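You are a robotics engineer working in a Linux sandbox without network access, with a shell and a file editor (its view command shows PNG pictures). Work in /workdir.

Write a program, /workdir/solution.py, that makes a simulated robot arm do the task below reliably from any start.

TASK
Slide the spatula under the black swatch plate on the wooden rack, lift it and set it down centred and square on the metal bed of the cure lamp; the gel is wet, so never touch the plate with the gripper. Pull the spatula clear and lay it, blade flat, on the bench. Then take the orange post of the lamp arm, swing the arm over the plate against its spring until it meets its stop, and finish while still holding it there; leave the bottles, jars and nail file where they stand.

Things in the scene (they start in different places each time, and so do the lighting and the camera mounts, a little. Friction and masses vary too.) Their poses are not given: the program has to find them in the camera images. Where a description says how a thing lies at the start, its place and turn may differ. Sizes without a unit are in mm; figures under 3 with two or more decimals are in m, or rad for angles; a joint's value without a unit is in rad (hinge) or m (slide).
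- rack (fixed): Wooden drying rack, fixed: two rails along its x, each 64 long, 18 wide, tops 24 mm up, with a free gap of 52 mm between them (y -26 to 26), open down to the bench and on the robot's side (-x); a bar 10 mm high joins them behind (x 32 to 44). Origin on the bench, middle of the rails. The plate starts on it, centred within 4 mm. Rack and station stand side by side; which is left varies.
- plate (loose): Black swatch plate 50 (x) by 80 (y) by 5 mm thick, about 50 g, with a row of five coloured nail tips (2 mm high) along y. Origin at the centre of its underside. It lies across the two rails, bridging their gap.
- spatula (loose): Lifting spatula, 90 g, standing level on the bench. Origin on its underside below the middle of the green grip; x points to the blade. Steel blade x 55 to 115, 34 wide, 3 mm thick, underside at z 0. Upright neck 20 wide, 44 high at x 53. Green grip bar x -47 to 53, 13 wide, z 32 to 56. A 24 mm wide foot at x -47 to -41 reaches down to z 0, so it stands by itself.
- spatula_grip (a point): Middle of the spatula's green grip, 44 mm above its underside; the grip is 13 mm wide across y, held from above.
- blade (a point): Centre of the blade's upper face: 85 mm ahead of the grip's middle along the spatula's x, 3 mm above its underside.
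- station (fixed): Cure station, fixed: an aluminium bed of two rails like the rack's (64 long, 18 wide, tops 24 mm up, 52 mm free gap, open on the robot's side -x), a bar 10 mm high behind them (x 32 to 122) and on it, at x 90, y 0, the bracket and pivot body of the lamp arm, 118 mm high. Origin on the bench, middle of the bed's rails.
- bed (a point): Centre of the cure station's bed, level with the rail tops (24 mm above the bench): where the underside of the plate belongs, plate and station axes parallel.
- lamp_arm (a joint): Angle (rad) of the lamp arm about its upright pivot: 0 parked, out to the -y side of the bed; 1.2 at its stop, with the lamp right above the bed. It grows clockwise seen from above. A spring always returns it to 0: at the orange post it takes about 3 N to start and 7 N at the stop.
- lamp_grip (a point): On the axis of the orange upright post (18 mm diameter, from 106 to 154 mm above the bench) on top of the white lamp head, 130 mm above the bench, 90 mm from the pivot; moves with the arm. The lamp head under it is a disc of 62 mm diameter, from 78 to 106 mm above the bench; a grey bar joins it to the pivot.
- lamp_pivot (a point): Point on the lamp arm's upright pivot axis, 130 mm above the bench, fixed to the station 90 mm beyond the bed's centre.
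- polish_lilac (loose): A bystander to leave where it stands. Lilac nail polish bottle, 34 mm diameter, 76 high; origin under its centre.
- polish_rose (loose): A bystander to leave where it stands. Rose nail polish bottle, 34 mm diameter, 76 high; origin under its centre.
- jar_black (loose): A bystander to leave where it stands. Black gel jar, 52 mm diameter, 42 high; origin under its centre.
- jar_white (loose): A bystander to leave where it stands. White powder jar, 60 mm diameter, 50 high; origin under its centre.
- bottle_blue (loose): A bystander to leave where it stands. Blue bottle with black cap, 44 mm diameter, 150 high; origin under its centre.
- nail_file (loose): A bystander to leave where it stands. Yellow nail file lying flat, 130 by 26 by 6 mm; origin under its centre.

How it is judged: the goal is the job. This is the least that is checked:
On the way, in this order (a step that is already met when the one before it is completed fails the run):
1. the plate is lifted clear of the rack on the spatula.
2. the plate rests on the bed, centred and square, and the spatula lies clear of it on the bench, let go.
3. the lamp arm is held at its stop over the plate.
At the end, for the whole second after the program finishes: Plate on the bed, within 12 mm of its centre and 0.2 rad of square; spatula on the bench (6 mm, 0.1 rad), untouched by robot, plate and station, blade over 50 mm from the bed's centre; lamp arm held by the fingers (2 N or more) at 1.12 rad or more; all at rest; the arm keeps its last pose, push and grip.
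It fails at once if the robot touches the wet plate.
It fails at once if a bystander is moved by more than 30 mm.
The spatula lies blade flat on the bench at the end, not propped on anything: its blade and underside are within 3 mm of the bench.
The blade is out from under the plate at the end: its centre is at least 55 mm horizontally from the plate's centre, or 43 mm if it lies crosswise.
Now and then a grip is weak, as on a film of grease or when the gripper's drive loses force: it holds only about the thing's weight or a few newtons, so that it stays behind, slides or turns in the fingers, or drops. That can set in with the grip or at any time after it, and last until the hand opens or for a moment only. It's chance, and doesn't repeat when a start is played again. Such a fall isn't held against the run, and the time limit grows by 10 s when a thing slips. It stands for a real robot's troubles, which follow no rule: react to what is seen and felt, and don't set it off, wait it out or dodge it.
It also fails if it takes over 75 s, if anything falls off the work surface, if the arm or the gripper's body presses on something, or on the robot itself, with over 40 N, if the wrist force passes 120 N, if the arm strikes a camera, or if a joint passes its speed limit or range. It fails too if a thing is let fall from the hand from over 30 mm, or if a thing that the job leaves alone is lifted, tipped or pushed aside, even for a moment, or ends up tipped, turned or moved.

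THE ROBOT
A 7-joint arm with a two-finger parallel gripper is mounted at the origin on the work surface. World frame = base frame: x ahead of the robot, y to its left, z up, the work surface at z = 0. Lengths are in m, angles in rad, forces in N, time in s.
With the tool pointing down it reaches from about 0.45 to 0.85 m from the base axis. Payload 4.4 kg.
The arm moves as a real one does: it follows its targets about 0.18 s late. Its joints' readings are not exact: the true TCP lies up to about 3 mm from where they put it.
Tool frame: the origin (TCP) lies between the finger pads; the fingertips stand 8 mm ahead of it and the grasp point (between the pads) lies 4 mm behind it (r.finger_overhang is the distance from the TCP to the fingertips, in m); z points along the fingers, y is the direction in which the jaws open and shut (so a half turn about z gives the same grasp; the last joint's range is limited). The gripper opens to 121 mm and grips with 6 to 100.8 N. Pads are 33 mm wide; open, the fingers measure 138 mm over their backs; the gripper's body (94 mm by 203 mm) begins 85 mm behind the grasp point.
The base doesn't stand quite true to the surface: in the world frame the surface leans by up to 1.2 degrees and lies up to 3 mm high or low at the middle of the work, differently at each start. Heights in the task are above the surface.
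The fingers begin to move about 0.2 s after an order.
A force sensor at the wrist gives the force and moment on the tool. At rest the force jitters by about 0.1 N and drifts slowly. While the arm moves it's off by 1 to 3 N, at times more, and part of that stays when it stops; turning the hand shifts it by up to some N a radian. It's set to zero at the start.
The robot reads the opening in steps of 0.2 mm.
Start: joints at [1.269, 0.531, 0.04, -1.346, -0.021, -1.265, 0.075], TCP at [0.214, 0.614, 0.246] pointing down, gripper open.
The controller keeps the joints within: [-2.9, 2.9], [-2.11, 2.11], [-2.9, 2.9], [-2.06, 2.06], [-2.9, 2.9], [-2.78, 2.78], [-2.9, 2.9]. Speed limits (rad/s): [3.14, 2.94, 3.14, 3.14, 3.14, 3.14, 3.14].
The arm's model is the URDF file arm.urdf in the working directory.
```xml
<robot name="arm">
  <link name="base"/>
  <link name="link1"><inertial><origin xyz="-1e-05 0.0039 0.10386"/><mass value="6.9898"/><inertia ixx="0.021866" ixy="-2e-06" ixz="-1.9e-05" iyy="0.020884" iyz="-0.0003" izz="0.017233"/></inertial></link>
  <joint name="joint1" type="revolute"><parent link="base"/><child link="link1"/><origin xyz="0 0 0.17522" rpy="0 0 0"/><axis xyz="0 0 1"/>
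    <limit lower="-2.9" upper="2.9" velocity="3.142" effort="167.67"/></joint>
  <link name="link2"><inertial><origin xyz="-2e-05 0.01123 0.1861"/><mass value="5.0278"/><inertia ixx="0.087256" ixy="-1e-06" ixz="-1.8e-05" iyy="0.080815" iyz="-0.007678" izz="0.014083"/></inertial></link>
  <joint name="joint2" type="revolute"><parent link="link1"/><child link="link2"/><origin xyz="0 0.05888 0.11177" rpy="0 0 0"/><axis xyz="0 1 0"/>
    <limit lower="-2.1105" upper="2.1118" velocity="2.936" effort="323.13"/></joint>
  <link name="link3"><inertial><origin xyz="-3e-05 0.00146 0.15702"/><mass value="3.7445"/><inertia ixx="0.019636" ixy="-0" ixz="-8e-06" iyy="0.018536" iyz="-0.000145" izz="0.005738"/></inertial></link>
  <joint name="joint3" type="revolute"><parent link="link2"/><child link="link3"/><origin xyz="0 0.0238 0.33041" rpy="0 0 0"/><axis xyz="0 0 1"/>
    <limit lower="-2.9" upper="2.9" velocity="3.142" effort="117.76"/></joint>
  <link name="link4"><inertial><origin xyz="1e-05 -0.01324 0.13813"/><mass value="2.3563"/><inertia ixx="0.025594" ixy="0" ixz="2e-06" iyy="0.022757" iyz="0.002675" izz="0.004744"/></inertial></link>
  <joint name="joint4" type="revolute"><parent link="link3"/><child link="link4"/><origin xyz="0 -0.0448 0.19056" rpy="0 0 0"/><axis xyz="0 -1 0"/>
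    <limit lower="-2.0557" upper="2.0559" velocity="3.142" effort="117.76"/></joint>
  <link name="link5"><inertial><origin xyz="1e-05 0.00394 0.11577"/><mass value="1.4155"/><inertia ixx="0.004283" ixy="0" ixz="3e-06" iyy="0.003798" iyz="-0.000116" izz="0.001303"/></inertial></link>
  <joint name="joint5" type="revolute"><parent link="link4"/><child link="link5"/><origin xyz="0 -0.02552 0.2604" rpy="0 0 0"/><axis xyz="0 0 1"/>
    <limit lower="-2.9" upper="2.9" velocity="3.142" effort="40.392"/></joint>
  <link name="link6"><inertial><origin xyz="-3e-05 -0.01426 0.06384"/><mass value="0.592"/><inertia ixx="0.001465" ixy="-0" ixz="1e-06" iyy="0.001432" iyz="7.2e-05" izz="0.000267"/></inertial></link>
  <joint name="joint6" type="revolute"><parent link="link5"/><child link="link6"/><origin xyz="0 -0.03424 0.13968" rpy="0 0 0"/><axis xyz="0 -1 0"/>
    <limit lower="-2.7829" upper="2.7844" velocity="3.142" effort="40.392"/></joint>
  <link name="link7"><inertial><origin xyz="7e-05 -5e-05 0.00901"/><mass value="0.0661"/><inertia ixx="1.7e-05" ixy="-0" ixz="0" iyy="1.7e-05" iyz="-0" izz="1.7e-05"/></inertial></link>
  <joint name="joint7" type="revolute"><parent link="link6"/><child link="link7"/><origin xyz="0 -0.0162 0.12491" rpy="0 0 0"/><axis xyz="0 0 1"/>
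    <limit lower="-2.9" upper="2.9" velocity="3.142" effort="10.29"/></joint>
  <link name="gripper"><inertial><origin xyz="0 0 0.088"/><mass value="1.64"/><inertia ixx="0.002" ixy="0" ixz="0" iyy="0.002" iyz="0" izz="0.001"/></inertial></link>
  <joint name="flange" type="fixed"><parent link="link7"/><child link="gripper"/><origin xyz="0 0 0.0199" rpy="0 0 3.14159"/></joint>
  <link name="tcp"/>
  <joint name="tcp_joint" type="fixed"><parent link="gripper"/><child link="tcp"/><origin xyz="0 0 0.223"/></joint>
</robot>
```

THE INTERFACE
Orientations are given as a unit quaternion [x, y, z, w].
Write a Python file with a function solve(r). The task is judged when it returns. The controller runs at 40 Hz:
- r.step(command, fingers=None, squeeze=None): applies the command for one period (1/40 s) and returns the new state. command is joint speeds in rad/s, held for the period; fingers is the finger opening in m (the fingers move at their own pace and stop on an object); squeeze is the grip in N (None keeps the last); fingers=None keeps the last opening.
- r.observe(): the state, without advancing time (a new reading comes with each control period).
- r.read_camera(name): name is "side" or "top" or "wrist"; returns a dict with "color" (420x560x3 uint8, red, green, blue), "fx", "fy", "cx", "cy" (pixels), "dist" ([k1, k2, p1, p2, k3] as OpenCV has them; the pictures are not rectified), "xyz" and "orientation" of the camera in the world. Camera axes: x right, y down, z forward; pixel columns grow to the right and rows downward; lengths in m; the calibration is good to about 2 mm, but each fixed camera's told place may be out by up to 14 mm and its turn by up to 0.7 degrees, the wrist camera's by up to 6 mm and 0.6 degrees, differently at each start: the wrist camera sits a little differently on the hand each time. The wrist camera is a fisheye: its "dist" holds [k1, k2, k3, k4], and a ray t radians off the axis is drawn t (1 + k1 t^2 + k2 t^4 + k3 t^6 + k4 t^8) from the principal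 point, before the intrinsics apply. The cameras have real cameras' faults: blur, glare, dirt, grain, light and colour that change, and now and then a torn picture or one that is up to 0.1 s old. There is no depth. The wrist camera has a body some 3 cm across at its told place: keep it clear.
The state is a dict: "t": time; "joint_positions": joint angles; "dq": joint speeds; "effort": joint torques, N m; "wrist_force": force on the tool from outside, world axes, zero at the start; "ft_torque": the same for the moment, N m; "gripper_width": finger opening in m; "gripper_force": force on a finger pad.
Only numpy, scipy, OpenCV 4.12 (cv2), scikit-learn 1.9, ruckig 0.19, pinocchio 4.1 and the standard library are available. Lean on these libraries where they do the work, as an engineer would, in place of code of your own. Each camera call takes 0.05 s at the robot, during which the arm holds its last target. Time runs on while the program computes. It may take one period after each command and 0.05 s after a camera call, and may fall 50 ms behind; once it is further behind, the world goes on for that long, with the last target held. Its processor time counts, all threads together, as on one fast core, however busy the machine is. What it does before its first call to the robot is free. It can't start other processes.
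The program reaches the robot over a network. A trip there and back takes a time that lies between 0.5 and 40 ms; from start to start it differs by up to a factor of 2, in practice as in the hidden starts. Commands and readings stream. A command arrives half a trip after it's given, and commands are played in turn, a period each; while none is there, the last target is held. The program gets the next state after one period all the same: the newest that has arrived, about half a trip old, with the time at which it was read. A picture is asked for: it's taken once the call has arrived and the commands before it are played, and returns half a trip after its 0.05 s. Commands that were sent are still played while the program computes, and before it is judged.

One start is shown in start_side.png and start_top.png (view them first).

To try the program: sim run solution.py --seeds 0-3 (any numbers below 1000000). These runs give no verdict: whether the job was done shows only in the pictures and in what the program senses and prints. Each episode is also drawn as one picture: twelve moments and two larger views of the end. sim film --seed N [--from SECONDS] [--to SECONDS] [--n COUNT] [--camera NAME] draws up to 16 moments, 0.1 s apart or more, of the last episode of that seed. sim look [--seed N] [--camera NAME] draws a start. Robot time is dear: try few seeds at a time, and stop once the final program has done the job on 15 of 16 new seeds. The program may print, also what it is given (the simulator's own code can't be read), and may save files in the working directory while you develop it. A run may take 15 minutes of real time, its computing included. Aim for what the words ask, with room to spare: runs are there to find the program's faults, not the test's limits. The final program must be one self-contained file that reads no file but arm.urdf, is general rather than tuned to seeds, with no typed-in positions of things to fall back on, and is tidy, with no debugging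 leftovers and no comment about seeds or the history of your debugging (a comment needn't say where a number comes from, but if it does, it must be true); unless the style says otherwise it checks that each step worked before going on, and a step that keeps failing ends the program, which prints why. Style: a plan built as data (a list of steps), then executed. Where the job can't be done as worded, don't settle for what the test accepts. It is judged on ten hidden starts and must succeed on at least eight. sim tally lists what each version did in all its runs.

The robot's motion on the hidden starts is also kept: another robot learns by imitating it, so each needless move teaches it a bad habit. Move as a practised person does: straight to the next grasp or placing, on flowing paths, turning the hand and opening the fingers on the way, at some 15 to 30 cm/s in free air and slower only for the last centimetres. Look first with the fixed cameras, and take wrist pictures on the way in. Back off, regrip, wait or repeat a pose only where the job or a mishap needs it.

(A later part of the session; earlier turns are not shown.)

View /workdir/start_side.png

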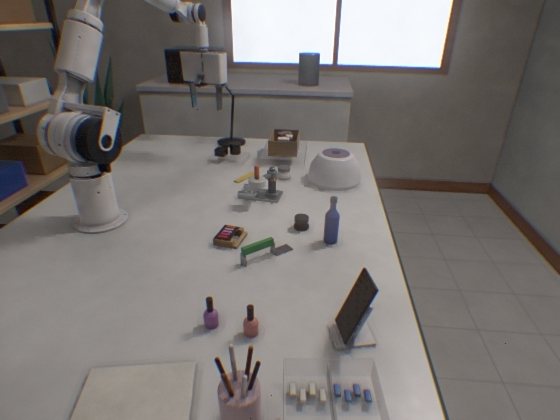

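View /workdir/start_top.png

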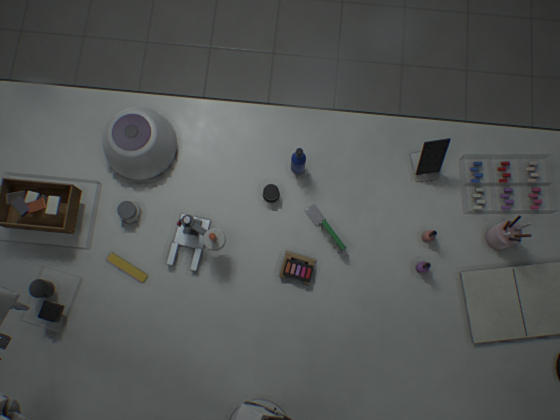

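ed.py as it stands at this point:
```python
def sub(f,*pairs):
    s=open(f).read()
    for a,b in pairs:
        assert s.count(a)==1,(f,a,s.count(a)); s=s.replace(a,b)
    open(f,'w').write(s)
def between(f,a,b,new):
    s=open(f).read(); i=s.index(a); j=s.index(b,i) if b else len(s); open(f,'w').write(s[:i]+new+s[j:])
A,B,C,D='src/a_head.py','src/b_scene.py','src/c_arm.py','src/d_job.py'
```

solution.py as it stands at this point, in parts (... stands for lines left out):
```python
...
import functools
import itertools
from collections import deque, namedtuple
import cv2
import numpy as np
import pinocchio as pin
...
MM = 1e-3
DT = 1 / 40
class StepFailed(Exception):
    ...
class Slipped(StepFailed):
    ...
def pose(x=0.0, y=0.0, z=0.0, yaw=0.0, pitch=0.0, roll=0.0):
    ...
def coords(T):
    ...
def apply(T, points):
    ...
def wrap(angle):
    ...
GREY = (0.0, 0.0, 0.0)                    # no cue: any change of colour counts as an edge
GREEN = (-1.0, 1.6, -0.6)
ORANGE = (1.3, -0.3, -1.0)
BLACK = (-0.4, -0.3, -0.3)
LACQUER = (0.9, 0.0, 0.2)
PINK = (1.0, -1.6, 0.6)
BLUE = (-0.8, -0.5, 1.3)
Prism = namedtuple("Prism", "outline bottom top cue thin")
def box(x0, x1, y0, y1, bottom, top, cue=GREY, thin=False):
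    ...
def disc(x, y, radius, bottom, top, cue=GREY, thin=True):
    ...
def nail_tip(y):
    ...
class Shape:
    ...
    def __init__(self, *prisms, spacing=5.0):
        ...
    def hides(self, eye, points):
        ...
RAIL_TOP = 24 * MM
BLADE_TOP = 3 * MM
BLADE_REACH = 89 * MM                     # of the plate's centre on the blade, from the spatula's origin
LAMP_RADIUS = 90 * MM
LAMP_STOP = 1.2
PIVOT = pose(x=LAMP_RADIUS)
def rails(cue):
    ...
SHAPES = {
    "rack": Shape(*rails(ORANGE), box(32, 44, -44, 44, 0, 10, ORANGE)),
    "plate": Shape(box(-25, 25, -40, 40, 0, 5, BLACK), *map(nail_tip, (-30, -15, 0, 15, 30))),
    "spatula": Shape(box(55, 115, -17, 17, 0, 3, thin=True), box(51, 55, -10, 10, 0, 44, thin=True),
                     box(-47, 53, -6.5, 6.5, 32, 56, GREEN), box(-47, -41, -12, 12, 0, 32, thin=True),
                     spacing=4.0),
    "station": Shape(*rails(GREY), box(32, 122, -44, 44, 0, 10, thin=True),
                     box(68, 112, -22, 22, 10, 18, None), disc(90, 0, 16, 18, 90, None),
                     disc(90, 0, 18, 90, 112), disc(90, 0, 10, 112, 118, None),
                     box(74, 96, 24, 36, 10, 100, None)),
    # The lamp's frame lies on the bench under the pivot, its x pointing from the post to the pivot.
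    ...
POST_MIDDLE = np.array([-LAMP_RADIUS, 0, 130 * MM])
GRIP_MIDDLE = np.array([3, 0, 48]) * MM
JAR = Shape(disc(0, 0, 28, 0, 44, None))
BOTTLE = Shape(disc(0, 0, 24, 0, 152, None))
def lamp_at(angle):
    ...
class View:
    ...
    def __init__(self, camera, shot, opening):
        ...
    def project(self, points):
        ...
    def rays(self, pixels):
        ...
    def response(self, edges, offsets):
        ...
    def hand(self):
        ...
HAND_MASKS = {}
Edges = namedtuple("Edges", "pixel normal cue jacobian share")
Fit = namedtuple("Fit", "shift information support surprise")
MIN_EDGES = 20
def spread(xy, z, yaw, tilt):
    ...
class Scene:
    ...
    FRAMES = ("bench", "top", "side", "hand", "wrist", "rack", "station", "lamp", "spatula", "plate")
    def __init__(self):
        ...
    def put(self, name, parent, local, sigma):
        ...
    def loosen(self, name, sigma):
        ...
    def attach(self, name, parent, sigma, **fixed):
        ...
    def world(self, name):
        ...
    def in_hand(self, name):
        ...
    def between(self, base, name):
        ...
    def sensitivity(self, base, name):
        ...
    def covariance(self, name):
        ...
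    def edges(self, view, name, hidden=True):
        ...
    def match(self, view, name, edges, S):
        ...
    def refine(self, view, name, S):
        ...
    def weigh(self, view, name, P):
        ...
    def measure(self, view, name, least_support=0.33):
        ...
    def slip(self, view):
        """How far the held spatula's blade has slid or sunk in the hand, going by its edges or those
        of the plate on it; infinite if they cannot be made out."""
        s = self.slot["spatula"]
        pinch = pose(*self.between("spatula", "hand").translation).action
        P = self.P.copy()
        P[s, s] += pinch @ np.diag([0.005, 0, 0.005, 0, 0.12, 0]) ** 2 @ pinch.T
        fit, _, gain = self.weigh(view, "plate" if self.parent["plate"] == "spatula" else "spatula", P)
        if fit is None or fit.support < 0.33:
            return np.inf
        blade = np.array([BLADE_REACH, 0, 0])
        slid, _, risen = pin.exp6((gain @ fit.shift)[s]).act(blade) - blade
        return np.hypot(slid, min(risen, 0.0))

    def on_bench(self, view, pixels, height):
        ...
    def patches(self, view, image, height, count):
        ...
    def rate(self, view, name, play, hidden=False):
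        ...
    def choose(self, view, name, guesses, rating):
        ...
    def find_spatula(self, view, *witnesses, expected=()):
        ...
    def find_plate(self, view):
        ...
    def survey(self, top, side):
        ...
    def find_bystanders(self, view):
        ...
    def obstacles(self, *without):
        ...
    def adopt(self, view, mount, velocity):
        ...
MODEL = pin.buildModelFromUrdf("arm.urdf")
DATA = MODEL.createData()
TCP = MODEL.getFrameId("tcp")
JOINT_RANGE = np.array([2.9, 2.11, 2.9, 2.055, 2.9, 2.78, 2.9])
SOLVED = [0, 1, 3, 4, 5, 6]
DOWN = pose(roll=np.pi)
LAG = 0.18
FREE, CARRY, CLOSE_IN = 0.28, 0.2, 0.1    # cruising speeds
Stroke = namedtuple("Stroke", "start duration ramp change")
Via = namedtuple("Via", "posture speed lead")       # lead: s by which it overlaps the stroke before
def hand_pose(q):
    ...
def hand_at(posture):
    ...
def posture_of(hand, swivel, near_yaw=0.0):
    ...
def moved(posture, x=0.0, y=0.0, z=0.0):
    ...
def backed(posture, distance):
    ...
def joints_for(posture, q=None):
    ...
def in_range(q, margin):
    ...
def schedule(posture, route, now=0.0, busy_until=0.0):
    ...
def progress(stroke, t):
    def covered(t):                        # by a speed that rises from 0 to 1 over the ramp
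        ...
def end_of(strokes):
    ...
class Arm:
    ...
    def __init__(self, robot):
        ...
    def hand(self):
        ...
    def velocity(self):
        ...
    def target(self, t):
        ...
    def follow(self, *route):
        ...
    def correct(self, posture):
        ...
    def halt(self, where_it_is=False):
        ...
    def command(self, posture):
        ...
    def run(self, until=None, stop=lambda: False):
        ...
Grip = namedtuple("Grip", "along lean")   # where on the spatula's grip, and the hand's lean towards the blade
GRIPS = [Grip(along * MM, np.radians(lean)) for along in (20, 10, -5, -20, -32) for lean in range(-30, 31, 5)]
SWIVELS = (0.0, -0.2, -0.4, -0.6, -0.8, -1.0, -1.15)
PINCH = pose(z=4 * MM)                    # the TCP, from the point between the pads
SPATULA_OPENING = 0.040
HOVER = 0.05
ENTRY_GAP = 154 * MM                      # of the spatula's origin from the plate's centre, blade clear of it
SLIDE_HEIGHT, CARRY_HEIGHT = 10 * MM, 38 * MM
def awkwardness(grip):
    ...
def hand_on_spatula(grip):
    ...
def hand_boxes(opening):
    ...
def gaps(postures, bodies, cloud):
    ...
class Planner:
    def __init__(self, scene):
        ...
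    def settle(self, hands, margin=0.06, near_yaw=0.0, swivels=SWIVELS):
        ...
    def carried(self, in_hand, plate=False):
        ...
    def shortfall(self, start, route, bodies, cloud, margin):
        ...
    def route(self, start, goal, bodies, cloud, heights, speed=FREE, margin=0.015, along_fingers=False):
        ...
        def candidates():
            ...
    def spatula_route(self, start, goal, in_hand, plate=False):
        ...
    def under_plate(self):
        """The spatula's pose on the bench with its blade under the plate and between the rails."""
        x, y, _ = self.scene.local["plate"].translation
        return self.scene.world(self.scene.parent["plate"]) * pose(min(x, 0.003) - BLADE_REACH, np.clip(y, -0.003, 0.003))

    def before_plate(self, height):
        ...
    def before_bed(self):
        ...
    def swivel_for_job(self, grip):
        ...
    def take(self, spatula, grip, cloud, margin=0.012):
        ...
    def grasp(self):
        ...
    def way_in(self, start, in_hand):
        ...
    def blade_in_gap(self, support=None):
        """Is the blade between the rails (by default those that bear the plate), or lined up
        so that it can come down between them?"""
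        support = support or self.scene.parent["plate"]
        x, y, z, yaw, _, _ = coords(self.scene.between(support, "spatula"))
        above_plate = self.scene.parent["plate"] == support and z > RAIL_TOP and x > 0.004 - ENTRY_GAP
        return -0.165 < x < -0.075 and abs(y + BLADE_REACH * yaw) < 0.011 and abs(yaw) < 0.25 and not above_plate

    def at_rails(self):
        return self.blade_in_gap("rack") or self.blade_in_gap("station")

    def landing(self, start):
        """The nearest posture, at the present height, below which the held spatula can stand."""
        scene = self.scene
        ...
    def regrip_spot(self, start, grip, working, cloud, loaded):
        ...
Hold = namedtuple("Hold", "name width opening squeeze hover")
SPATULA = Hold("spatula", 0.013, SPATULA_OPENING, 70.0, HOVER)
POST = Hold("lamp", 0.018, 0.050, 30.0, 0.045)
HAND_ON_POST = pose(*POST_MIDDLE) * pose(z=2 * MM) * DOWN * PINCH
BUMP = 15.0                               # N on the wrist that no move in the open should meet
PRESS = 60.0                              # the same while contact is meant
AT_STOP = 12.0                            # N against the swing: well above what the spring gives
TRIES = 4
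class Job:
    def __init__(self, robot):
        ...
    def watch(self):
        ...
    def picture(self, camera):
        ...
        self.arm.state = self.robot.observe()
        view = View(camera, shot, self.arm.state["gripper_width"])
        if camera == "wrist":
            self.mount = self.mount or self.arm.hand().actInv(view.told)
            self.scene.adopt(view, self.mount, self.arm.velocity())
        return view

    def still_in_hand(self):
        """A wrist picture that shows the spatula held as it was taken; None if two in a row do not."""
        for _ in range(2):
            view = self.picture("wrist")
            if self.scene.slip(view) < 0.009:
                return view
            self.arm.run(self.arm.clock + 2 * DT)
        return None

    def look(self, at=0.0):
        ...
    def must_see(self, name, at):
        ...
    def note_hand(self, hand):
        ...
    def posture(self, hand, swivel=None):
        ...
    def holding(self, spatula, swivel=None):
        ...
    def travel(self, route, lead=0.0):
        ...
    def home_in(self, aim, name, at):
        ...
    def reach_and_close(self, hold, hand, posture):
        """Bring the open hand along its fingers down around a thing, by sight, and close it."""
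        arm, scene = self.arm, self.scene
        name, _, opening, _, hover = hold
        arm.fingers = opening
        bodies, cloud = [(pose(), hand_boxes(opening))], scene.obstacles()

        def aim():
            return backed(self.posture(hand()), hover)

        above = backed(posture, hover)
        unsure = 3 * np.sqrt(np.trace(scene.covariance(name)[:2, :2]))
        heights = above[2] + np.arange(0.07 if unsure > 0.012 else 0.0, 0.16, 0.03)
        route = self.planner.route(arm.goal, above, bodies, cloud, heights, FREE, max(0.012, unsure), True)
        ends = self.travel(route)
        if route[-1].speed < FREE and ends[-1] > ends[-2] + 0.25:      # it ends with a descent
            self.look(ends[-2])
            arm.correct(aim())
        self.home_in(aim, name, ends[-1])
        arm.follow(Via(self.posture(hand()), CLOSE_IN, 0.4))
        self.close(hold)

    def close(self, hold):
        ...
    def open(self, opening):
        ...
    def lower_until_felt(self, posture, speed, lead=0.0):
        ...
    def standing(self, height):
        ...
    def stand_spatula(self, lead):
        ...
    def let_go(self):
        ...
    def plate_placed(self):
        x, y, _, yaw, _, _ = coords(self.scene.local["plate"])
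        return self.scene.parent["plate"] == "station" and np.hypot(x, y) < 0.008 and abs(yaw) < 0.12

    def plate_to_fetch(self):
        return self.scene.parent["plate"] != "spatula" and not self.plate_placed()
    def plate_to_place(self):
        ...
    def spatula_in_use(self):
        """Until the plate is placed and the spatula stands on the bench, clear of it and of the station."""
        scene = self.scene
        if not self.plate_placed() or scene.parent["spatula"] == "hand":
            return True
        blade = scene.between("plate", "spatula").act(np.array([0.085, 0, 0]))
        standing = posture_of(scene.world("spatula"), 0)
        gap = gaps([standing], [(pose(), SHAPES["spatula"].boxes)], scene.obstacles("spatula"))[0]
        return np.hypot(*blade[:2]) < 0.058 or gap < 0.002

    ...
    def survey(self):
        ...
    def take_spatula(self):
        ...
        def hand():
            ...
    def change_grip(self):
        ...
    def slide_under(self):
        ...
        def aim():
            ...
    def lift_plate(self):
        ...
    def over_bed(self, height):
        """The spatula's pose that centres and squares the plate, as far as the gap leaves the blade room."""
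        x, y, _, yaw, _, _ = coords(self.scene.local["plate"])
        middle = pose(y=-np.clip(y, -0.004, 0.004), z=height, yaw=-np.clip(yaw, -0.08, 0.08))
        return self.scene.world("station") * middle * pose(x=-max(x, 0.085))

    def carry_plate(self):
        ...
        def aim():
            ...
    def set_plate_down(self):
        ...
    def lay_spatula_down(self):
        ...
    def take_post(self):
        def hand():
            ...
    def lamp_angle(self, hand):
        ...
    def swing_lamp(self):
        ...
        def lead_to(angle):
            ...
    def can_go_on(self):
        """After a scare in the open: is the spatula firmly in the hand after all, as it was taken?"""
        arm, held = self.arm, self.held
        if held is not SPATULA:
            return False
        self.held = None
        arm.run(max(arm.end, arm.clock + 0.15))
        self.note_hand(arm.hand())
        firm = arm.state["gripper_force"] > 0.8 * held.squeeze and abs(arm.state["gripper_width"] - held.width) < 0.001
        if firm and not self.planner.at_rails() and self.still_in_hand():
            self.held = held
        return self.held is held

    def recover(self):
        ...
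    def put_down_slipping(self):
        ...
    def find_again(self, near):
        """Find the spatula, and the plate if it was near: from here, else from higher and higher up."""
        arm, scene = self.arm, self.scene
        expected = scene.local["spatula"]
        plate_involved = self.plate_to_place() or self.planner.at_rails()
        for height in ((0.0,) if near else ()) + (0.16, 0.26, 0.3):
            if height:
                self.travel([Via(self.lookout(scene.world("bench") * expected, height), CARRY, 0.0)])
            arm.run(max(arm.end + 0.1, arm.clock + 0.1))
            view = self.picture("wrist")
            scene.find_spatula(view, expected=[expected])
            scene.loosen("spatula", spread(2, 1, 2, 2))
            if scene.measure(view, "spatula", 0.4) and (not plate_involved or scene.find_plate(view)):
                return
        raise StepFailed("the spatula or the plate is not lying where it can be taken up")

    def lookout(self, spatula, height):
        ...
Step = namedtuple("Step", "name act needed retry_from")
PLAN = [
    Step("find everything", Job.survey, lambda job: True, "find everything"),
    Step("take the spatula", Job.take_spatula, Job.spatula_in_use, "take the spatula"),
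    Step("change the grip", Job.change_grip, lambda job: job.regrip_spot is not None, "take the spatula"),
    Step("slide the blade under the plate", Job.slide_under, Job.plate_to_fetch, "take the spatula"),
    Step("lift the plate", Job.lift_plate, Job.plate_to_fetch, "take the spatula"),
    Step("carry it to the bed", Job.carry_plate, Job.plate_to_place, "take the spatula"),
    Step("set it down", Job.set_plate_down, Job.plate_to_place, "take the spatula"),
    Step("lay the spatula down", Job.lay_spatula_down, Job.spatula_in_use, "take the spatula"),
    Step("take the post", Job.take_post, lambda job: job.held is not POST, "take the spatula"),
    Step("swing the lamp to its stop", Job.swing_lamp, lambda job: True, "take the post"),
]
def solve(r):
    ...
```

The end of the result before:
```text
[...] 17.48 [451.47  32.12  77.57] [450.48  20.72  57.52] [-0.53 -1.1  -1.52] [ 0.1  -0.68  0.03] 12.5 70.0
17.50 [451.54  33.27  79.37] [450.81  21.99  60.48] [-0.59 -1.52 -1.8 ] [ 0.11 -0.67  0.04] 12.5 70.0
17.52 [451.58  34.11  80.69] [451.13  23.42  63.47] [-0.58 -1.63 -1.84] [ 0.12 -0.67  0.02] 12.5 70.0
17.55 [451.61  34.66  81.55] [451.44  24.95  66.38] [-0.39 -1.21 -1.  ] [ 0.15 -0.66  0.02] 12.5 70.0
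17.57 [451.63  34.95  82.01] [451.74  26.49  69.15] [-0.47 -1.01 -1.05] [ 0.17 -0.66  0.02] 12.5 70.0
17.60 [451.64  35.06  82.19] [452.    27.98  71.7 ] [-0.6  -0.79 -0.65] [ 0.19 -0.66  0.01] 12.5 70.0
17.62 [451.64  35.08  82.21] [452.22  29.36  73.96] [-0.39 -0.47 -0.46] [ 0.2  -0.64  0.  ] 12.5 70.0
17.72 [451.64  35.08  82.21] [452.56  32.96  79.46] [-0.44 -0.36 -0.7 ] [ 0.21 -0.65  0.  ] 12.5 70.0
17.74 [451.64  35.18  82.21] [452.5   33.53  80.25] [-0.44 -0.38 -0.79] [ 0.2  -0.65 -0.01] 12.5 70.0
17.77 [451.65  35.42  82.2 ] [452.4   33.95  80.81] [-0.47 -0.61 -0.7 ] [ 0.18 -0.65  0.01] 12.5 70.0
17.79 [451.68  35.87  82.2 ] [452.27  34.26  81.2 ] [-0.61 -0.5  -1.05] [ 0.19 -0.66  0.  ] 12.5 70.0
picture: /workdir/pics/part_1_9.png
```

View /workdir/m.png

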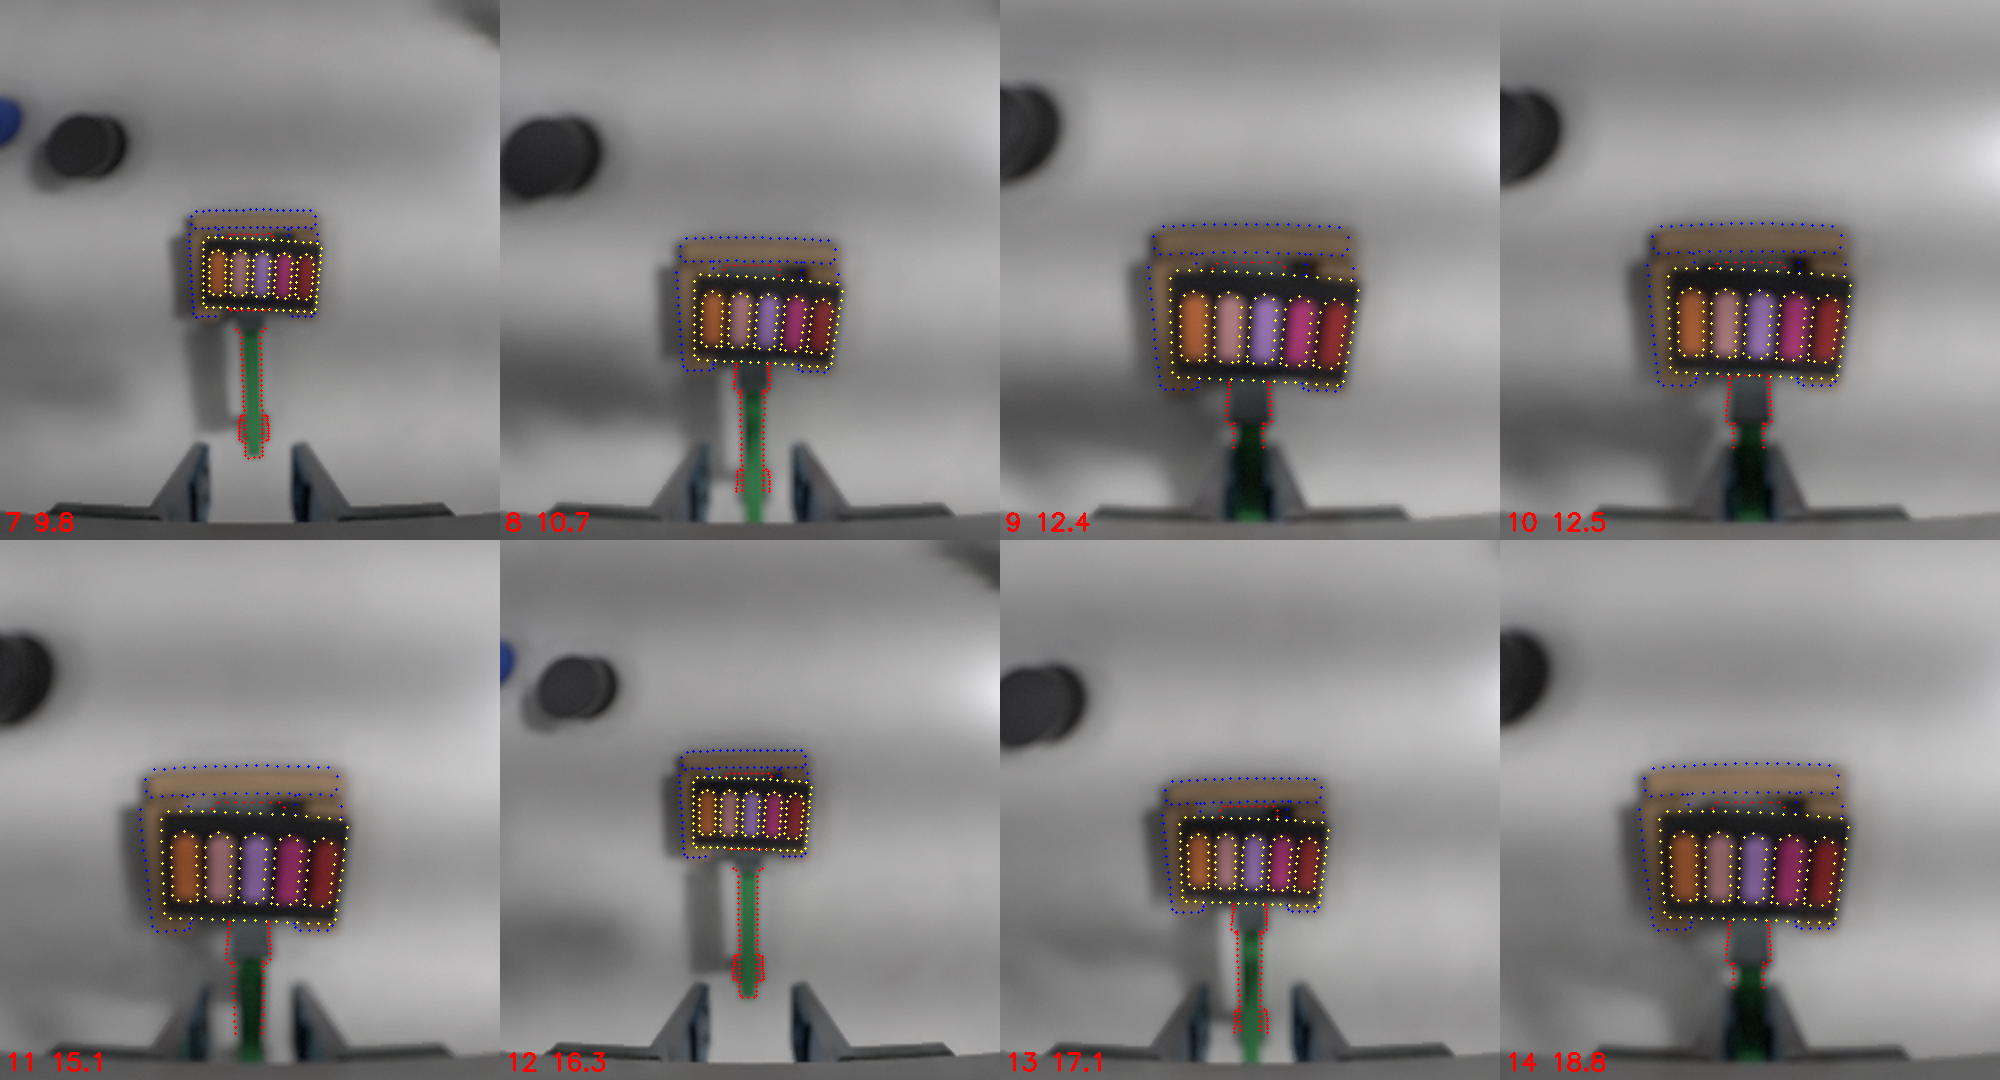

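```bash
cd /workdir; python - <<'E'
from ed import *
sub(C,('''        x, y, _ = self.scene.local["plate"].translation
        return self.scene.world(self.scene.parent["plate"]) * pose(min(x, 0.003) - BLADE_REACH, np.clip(y, -0.003, 0.003))
''','''        x, y, _, yaw, _, _ = coords(self.scene.local["plate"])
        askew = np.clip(yaw - np.clip(yaw, -0.06, 0.06), -0.07, 0.07)
        middle = pose(min(x, 0.003), np.clip(y, -0.003, 0.003), yaw=askew)
        return self.scene.world(self.scene.parent["plate"]) * middle * pose(x=-BLADE_REACH)
'''),
('''    def at_rails(self):''','''    def spatula_gap(self, *without):
        """The distance from the spatula to the nearest other thing."""
        standing = posture_of(self.scene.world("spatula"), 0)
        return gaps([standing], [(pose(), SHAPES["spatula"].boxes)], self.scene.obstacles("spatula", *without))[0]

    def at_rails(self):'''))
sub(B,('''        s = self.slot["spatula"]
        pinch''','''        witness = "plate" if self.in_hand("plate") else "spatula"
        edges = self.edges(view, witness)
        if edges is None or edges.share < 0.5:         # the blade is under the plate: nothing to go by
            return 0.0
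        s = self.slot["spatula"]
        pinch'''),('"plate" if self.parent["plate"] == "spatula" else "spatula", P)','witness, P)'))
sub(D,('''        standing = posture_of(scene.world("spatula"), 0)
        gap = gaps([standing], [(pose(), SHAPES["spatula"].boxes)], scene.obstacles("spatula"))[0]
        return np.hypot(*blade[:2]) < 0.058 or gap < 0.002
''','''        return np.hypot(*blade[:2]) < 0.058 or self.planner.spatula_gap() < 0.002
'''),
('''            scene.loosen("spatula", spread(2, 1, 2, 2))
''','''            if self.planner.spatula_gap("plate") < 0.003:           # it may be leaning on something
                scene.loosen("spatula", spread(2, 3, 2, 4))
'''),
('def still_in_hand(self):','def still_in_hand(self, play=0.009):'),('slip(view) < 0.009','slip(view) < play'),
('not self.planner.at_rails() and self.still_in_hand():','not self.planner.at_rails() and self.still_in_hand(0.005):'),
('''        self.home_in(aim, name, ends[-1])
''','''        self.home_in(aim, name, ends[-1])
        if hold is POST and self.spatula_in_use():
            raise StepFailed("the plate or the spatula does not lie as it was left")
'''))
sub(C,('''        standing = posture_of(self.scene.world("spatula"), 0)
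        return gaps([standing], [(pose(), SHAPES["spatula"].boxes)]''','''        standing = posture_of(self.scene.world("spatula") * DOWN, 0)
        return gaps([standing], [(DOWN, SHAPES["spatula"].boxes)]'''))
E
cat src/[a-d]_*.py > solution.py
cat > fake.py <<'E'
import sys,time,io,contextlib,numpy as np,collections
import solution as M
from solution import pose,spread
from multiprocessing import Pool
np.set_printoptions(precision=3,suppress=True,linewidth=200)
class R:
    def __init__(s): s.q=np.array([1.269,0.531,0.04,-1.346,-0.021,-1.265,0.075]); s.t=0; s.w=.12; s.f=0; s.dq=np.zeros(7); s.vmax=0; s.job=None; s.path=[]
    def observe(s): return dict(t=s.t,joint_positions=s.q.copy(),dq=s.dq,wrist_force=np.zeros(3),ft_torque=np.array([0,0,1.2]),gripper_width=s.w,gripper_force=s.f)
    def step(s,c,fingers=None,squeeze=None):
        s.q=s.q+c/40; s.dq=c; s.t+=1/40; s.vmax=max(s.vmax,abs(c).max()); z=M.hand_pose(s.q).translation; s.path.append(z)
        if fingers==0:
            if s.f==0: s.w=.018 if squeeze==30 else .013
            s.f=squeeze
        elif fingers: s.w=fingers; s.f=0
        return s.observe()
def layout(rng):
    while True:
        sc=M.Scene(); sg=rng.choice([-1,1]); z=spread(8,1,.3,.1)
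        sc.put('top',None,pose(),z); sc.put('hand',None,pose(),z)
        ys=sg*rng.uniform(.07,.27),-sg*rng.uniform(.06,.26)
        if abs(ys[0]-ys[1])<.26: continue
        for n,y in zip(('rack','station'),ys): sc.put(n,'bench',pose(rng.uniform(.43,.62),y,yaw=rng.uniform(-.21,.21)),z)
        sc.put('plate','rack',pose(z=.024),z); sc.put('lamp','station',M.lamp_at(0),z)
        sc.put('spatula','bench',pose(rng.uniform(.41,.64),rng.uniform(-.13,.13),yaw=rng.uniform(-np.pi,np.pi)),z)
        sc.bystanders=[(M.JAR,pose(rng.uniform(.66,.75),rng.uniform(-.04,.06))),(M.BOTTLE,pose(rng.uniform(.76,.85),rng.uniform(-.04,.06)))]
        if M.Planner(sc).spatula_gap()>.012 and np.linalg.norm(sc.bystanders[0][1].translation-sc.world('lamp').translation)>.075: return sc
def one(seed):
    sc=layout(np.random.default_rng(seed)); desc=[M.coords(sc.world(n))[[0,1,3]] for n in('spatula','rack','station')]
    r=R(); notes=[]
    def survey(j): j.scene=j.planner.scene=sc
    def look(j,at=0):
        j.arm.run(at); j.note_hand(j.arm.hand()); sc.P*=.01; return set(M.SHAPES)
    def felt(j,p,sp,lead=0):
        j.arm.follow(M.Via(j.standing(0),sp,lead)); j.arm.run(); return True
    def rec(j): raise SystemExit
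    M.Job.look=look; M.Job.lower_until_felt=felt; M.Job.recover=rec
    def cg(j): notes.append('regrip'); M.Job.change_grip(j)
    M.PLAN[0]=M.PLAN[0]._replace(act=survey); M.PLAN[2]=M.PLAN[2]._replace(act=cg)
    o=io.StringIO(); t=time.process_time()
    with contextlib.redirect_stdout(o):
        try: M.solve(r)
        except SystemExit: pass
    return seed,o.getvalue().strip(),notes,r.t,r.vmax,time.process_time()-t,desc
if __name__=='__main__':
    res=Pool(4).map(one,range(int(sys.argv[1])))
    for s,o,n,t,v,c,d in res:
        if 'done' not in o or v>2.3 or c>1.5: print(s,o,n,'v %.1f cpu %.1f'%(v,c),*d)
    print('ok',np.mean(['done' in x[1] for x in res]),'regrip',np.mean([bool(x[2]) for x in res]),'T',np.percentile([x[3] for x in res],[50,90,100]),'cpu',np.percentile([x[5] for x in res],[50,90,100]))
E
OMP_NUM_THREADS=1 OPENBLAS_NUM_THREADS=1 python fake.py 500
```

```text
10 0.0 s: could not take the spatula: there is no clear way [] v 0.0 cpu 0.5 [ 0.604 -0.019  2.871] [0.458 0.112 0.005] [ 0.456 -0.226  0.079]
12 18.9 s: done [] v 2.4 cpu 0.2 [0.436 0.103 2.25 ] [ 0.464  0.259 -0.063] [ 0.474 -0.098  0.072]
18 18.4 s: done [] v 2.4 cpu 0.1 [0.486 0.033 2.198] [0.504 0.192 0.16 ] [ 0.505 -0.17   0.157]
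34 0.0 s: could not take the spatula: there is no clear way [] v 0.0 cpu 0.4 [0.617 0.005 2.916] [ 0.554 -0.244 -0.007] [0.58  0.109 0.16 ]
43 22.0 s: done [] v 2.4 cpu 0.3 [ 0.627  0.129 -2.929] [ 0.532 -0.26  -0.006] [0.61  0.228 0.039]
54 0.0 s: could not take the spatula: there is no room to grip the spatula [] v 0.0 cpu 0.0 [ 0.624 -0.007  1.33 ] [ 0.517 -0.185  0.07 ] [0.454 0.077 0.179]
58 0.0 s: could not take the spatula: there is no clear way [] v 0.0 cpu 0.4 [0.442 0.007 2.67 ] [0.47  0.246 0.145] [ 0.457 -0.109 -0.082]
66 0.0 s: could not take the spatula: there is no clear way [] v 0.0 cpu 0.4 [0.431 0.043 2.746] [ 0.48   0.121 -0.107] [ 0.552 -0.154  0.025]
76 0.0 s: could not take the spatula: there is no room to grip the spatula [] v 0.0 cpu 0.0 [ 0.632 -0.072 -0.944] [ 0.567  0.267 -0.177] [ 0.489 -0.196  0.026]
94 0.0 s: could not take the spatula: there is no clear way [] v 0.0 cpu 0.4 [ 0.614 -0.051  2.966] [ 0.439 -0.228 -0.072] [0.48  0.204 0.027]
109 0.0 s: could not take the spatula: there is no clear way [] v 0.0 cpu 0.4 [0.526 0.011 3.138] [0.493 0.238 0.042] [ 0.467 -0.21  -0.146]
113 24.7 s: done ['regrip'] v 2.4 cpu 0.2 [ 0.573 -0.003  0.716] [ 0.62  -0.192 -0.001] [ 0.462  0.152 -0.191]
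179 0.0 s: could not take the spatula: there is no clear way [] v 0.0 cpu 0.4 [ 0.612 -0.028  2.854] [0.454 0.258 0.098] [ 0.457 -0.252 -0.075]
198 0.0 s: could not take the spatula: there is no clear way [] v 0.0 cpu 0.4 [ 0.451 -0.062  2.734] [ 0.538 -0.234  0.12 ] [ 0.601  0.077 -0.017]
205 0.0 s: could not take the spatula: there is no clear way [] v 0.0 cpu 0.5 [ 0.432 -0.03   2.937] [ 0.466  0.116 -0.034] [ 0.456 -0.225 -0.016]
224 0.0 s: could not take the spatula: there is no clear way [] v 0.0 cpu 0.4 [ 0.455 -0.026  2.791] [0.543 0.248 0.071] [ 0.586 -0.152  0.046]
225 0.0 s: could not take the spatula: there is no clear way [] v 0.0 cpu 0.4 [ 0.578 -0.039  2.669] [0.474 0.157 0.066] [ 0.602 -0.26  -0.042]
229 0.0 s: could not take the spatula: there is no clear way [] v 0.0 cpu 0.4 [ 0.535 -0.009  2.89 ] [0.506 0.238 0.022] [ 0.527 -0.195  0.138]
235 21.4 s: done ['regrip'] v 2.4 cpu 0.1 [0.587 0.052 0.312] [ 0.497 -0.09   0.141] [0.498 0.239 0.05 ]
237 28.3 s: done ['regrip'] v 2.4 cpu 0.6 [ 0.54   0.126 -3.03 ] [ 0.446 -0.228 -0.19 ] [ 0.475  0.225 -0.083]
249 19.2 s: done [] v 2.3 cpu 0.1 [ 0.489 -0.084  1.805] [0.438 0.267 0.153] [ 0.603 -0.247 -0.204]
263 21.6 s: done ['regrip'] v 2.4 cpu 0.2 [0.418 0.042 2.518] [0.554 0.139 0.13 ] [ 0.593 -0.241  0.177]
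274 0.0 s: could not take the spatula: there is no clear way [] v 0.0 cpu 0.5 [0.563 0.004 2.804] [0.551 0.104 0.092] [ 0.432 -0.257  0.146]
282 0.0 s: could not take the spatula: there is no clear way [] v 0.0 cpu 0.4 [0.528 0.05  2.989] [0.445 0.234 0.116] [ 0.459 -0.2    0.183]
302 0.0 s: could not take the spatula: there is no clear way [] v 0.0 cpu 0.4 [0.573 0.092 3.075] [ 0.536  0.211 -0.13 ] [ 0.477 -0.26   0.086]
306 0.0 s: could not take the spatula: there is no clear way [] v 0.0 cpu 0.4 [ 0.54  -0.071  2.794] [ 0.591 -0.242  0.202] [ 0.434  0.254 -0.205]
314 0.0 s: could not take the spatula: there is no room to grip the spatula [] v 0.0 cpu 1.4 [0.476 0.105 0.171] [ 0.538 -0.213 -0.155] [ 0.481  0.21  -0.102]
320 0.0 s: could not take the spatula: there is no clear way [] v 0.0 cpu 0.5 [ 0.48  -0.052  2.741] [ 0.465  0.262 -0.183] [ 0.575 -0.214  0.157]
321 0.0 s: could not take the spatula: there is no clear way [] v 0.0 cpu 0.4 [ 0.453 -0.034  2.903] [ 0.568 -0.252  0.023] [0.601 0.157 0.077]
348 0.0 s: could not take the spatula: there is no room to grip the spatula [] v 0.0 cpu 0.0 [ 0.58  -0.001 -0.596] [ 0.437 -0.193 -0.089] [ 0.555  0.114 -0.095]
355 0.0 s: could not take the spatula: there is no clear way [] v 0.0 cpu 0.4 [0.508 0.073 2.912] [ 0.486 -0.266  0.021] [0.473 0.22  0.179]
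365 0.0 s: could not take the spatula: there is no room to grip the spatula [] v 0.0 cpu 1.6 [ 0.435  0.099 -0.037] [ 0.469 -0.223  0.069] [0.442 0.186 0.09 ]
372 0.0 s: could not take the spatula: there is no clear way [] v 0.0 cpu 0.4 [ 0.431  0.109 -2.907] [0.439 0.199 0.192] [ 0.569 -0.099 -0.047]
375 23.3 s: done ['regrip'] v 2.3 cpu 0.1 [ 0.635 -0.044  2.851] [ 0.475 -0.253  0.076] [ 0.604  0.16  -0.125]
408 19.0 s: done [] v 2.3 cpu 0.1 [ 0.513 -0.079  2.037] [ 0.614  0.203 -0.071] [ 0.617 -0.191  0.018]
421 18.0 s: done [] v 2.4 cpu 0.1 [0.475 0.026 2.172] [0.566 0.087 0.064] [ 0.607 -0.188 -0.003]
430 0.0 s: could not take the spatula: there is no clear way [] v 0.0 cpu 0.4 [ 0.598 -0.067  2.926] [ 0.58  -0.213 -0.178] [ 0.447  0.255 -0.15 ]
437 0.0 s: could not take the spatula: there is no clear way [] v 0.0 cpu 0.4 [ 0.501 -0.043  2.689] [ 0.606  0.228 -0.162] [ 0.501 -0.142  0.08 ]
459 19.4 s: done [] v 2.4 cpu 0.1 [ 0.44  -0.048  1.637] [ 0.448  0.246 -0.05 ] [ 0.538 -0.218  0.006]
465 19.1 s: done [] v 2.4 cpu 0.1 [ 0.597 -0.002  2.581] [0.503 0.183 0.069] [ 0.512 -0.104 -0.051]
475 27.3 s: done ['regrip'] v 2.4 cpu 0.2 [ 0.54  -0.1    2.926] [ 0.605 -0.204 -0.093] [ 0.486  0.08  -0.053]
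ok 0.946 regrip 0.142 T [19.425 22.475 28.35 ] cpu [0.121 0.237 1.614]
```

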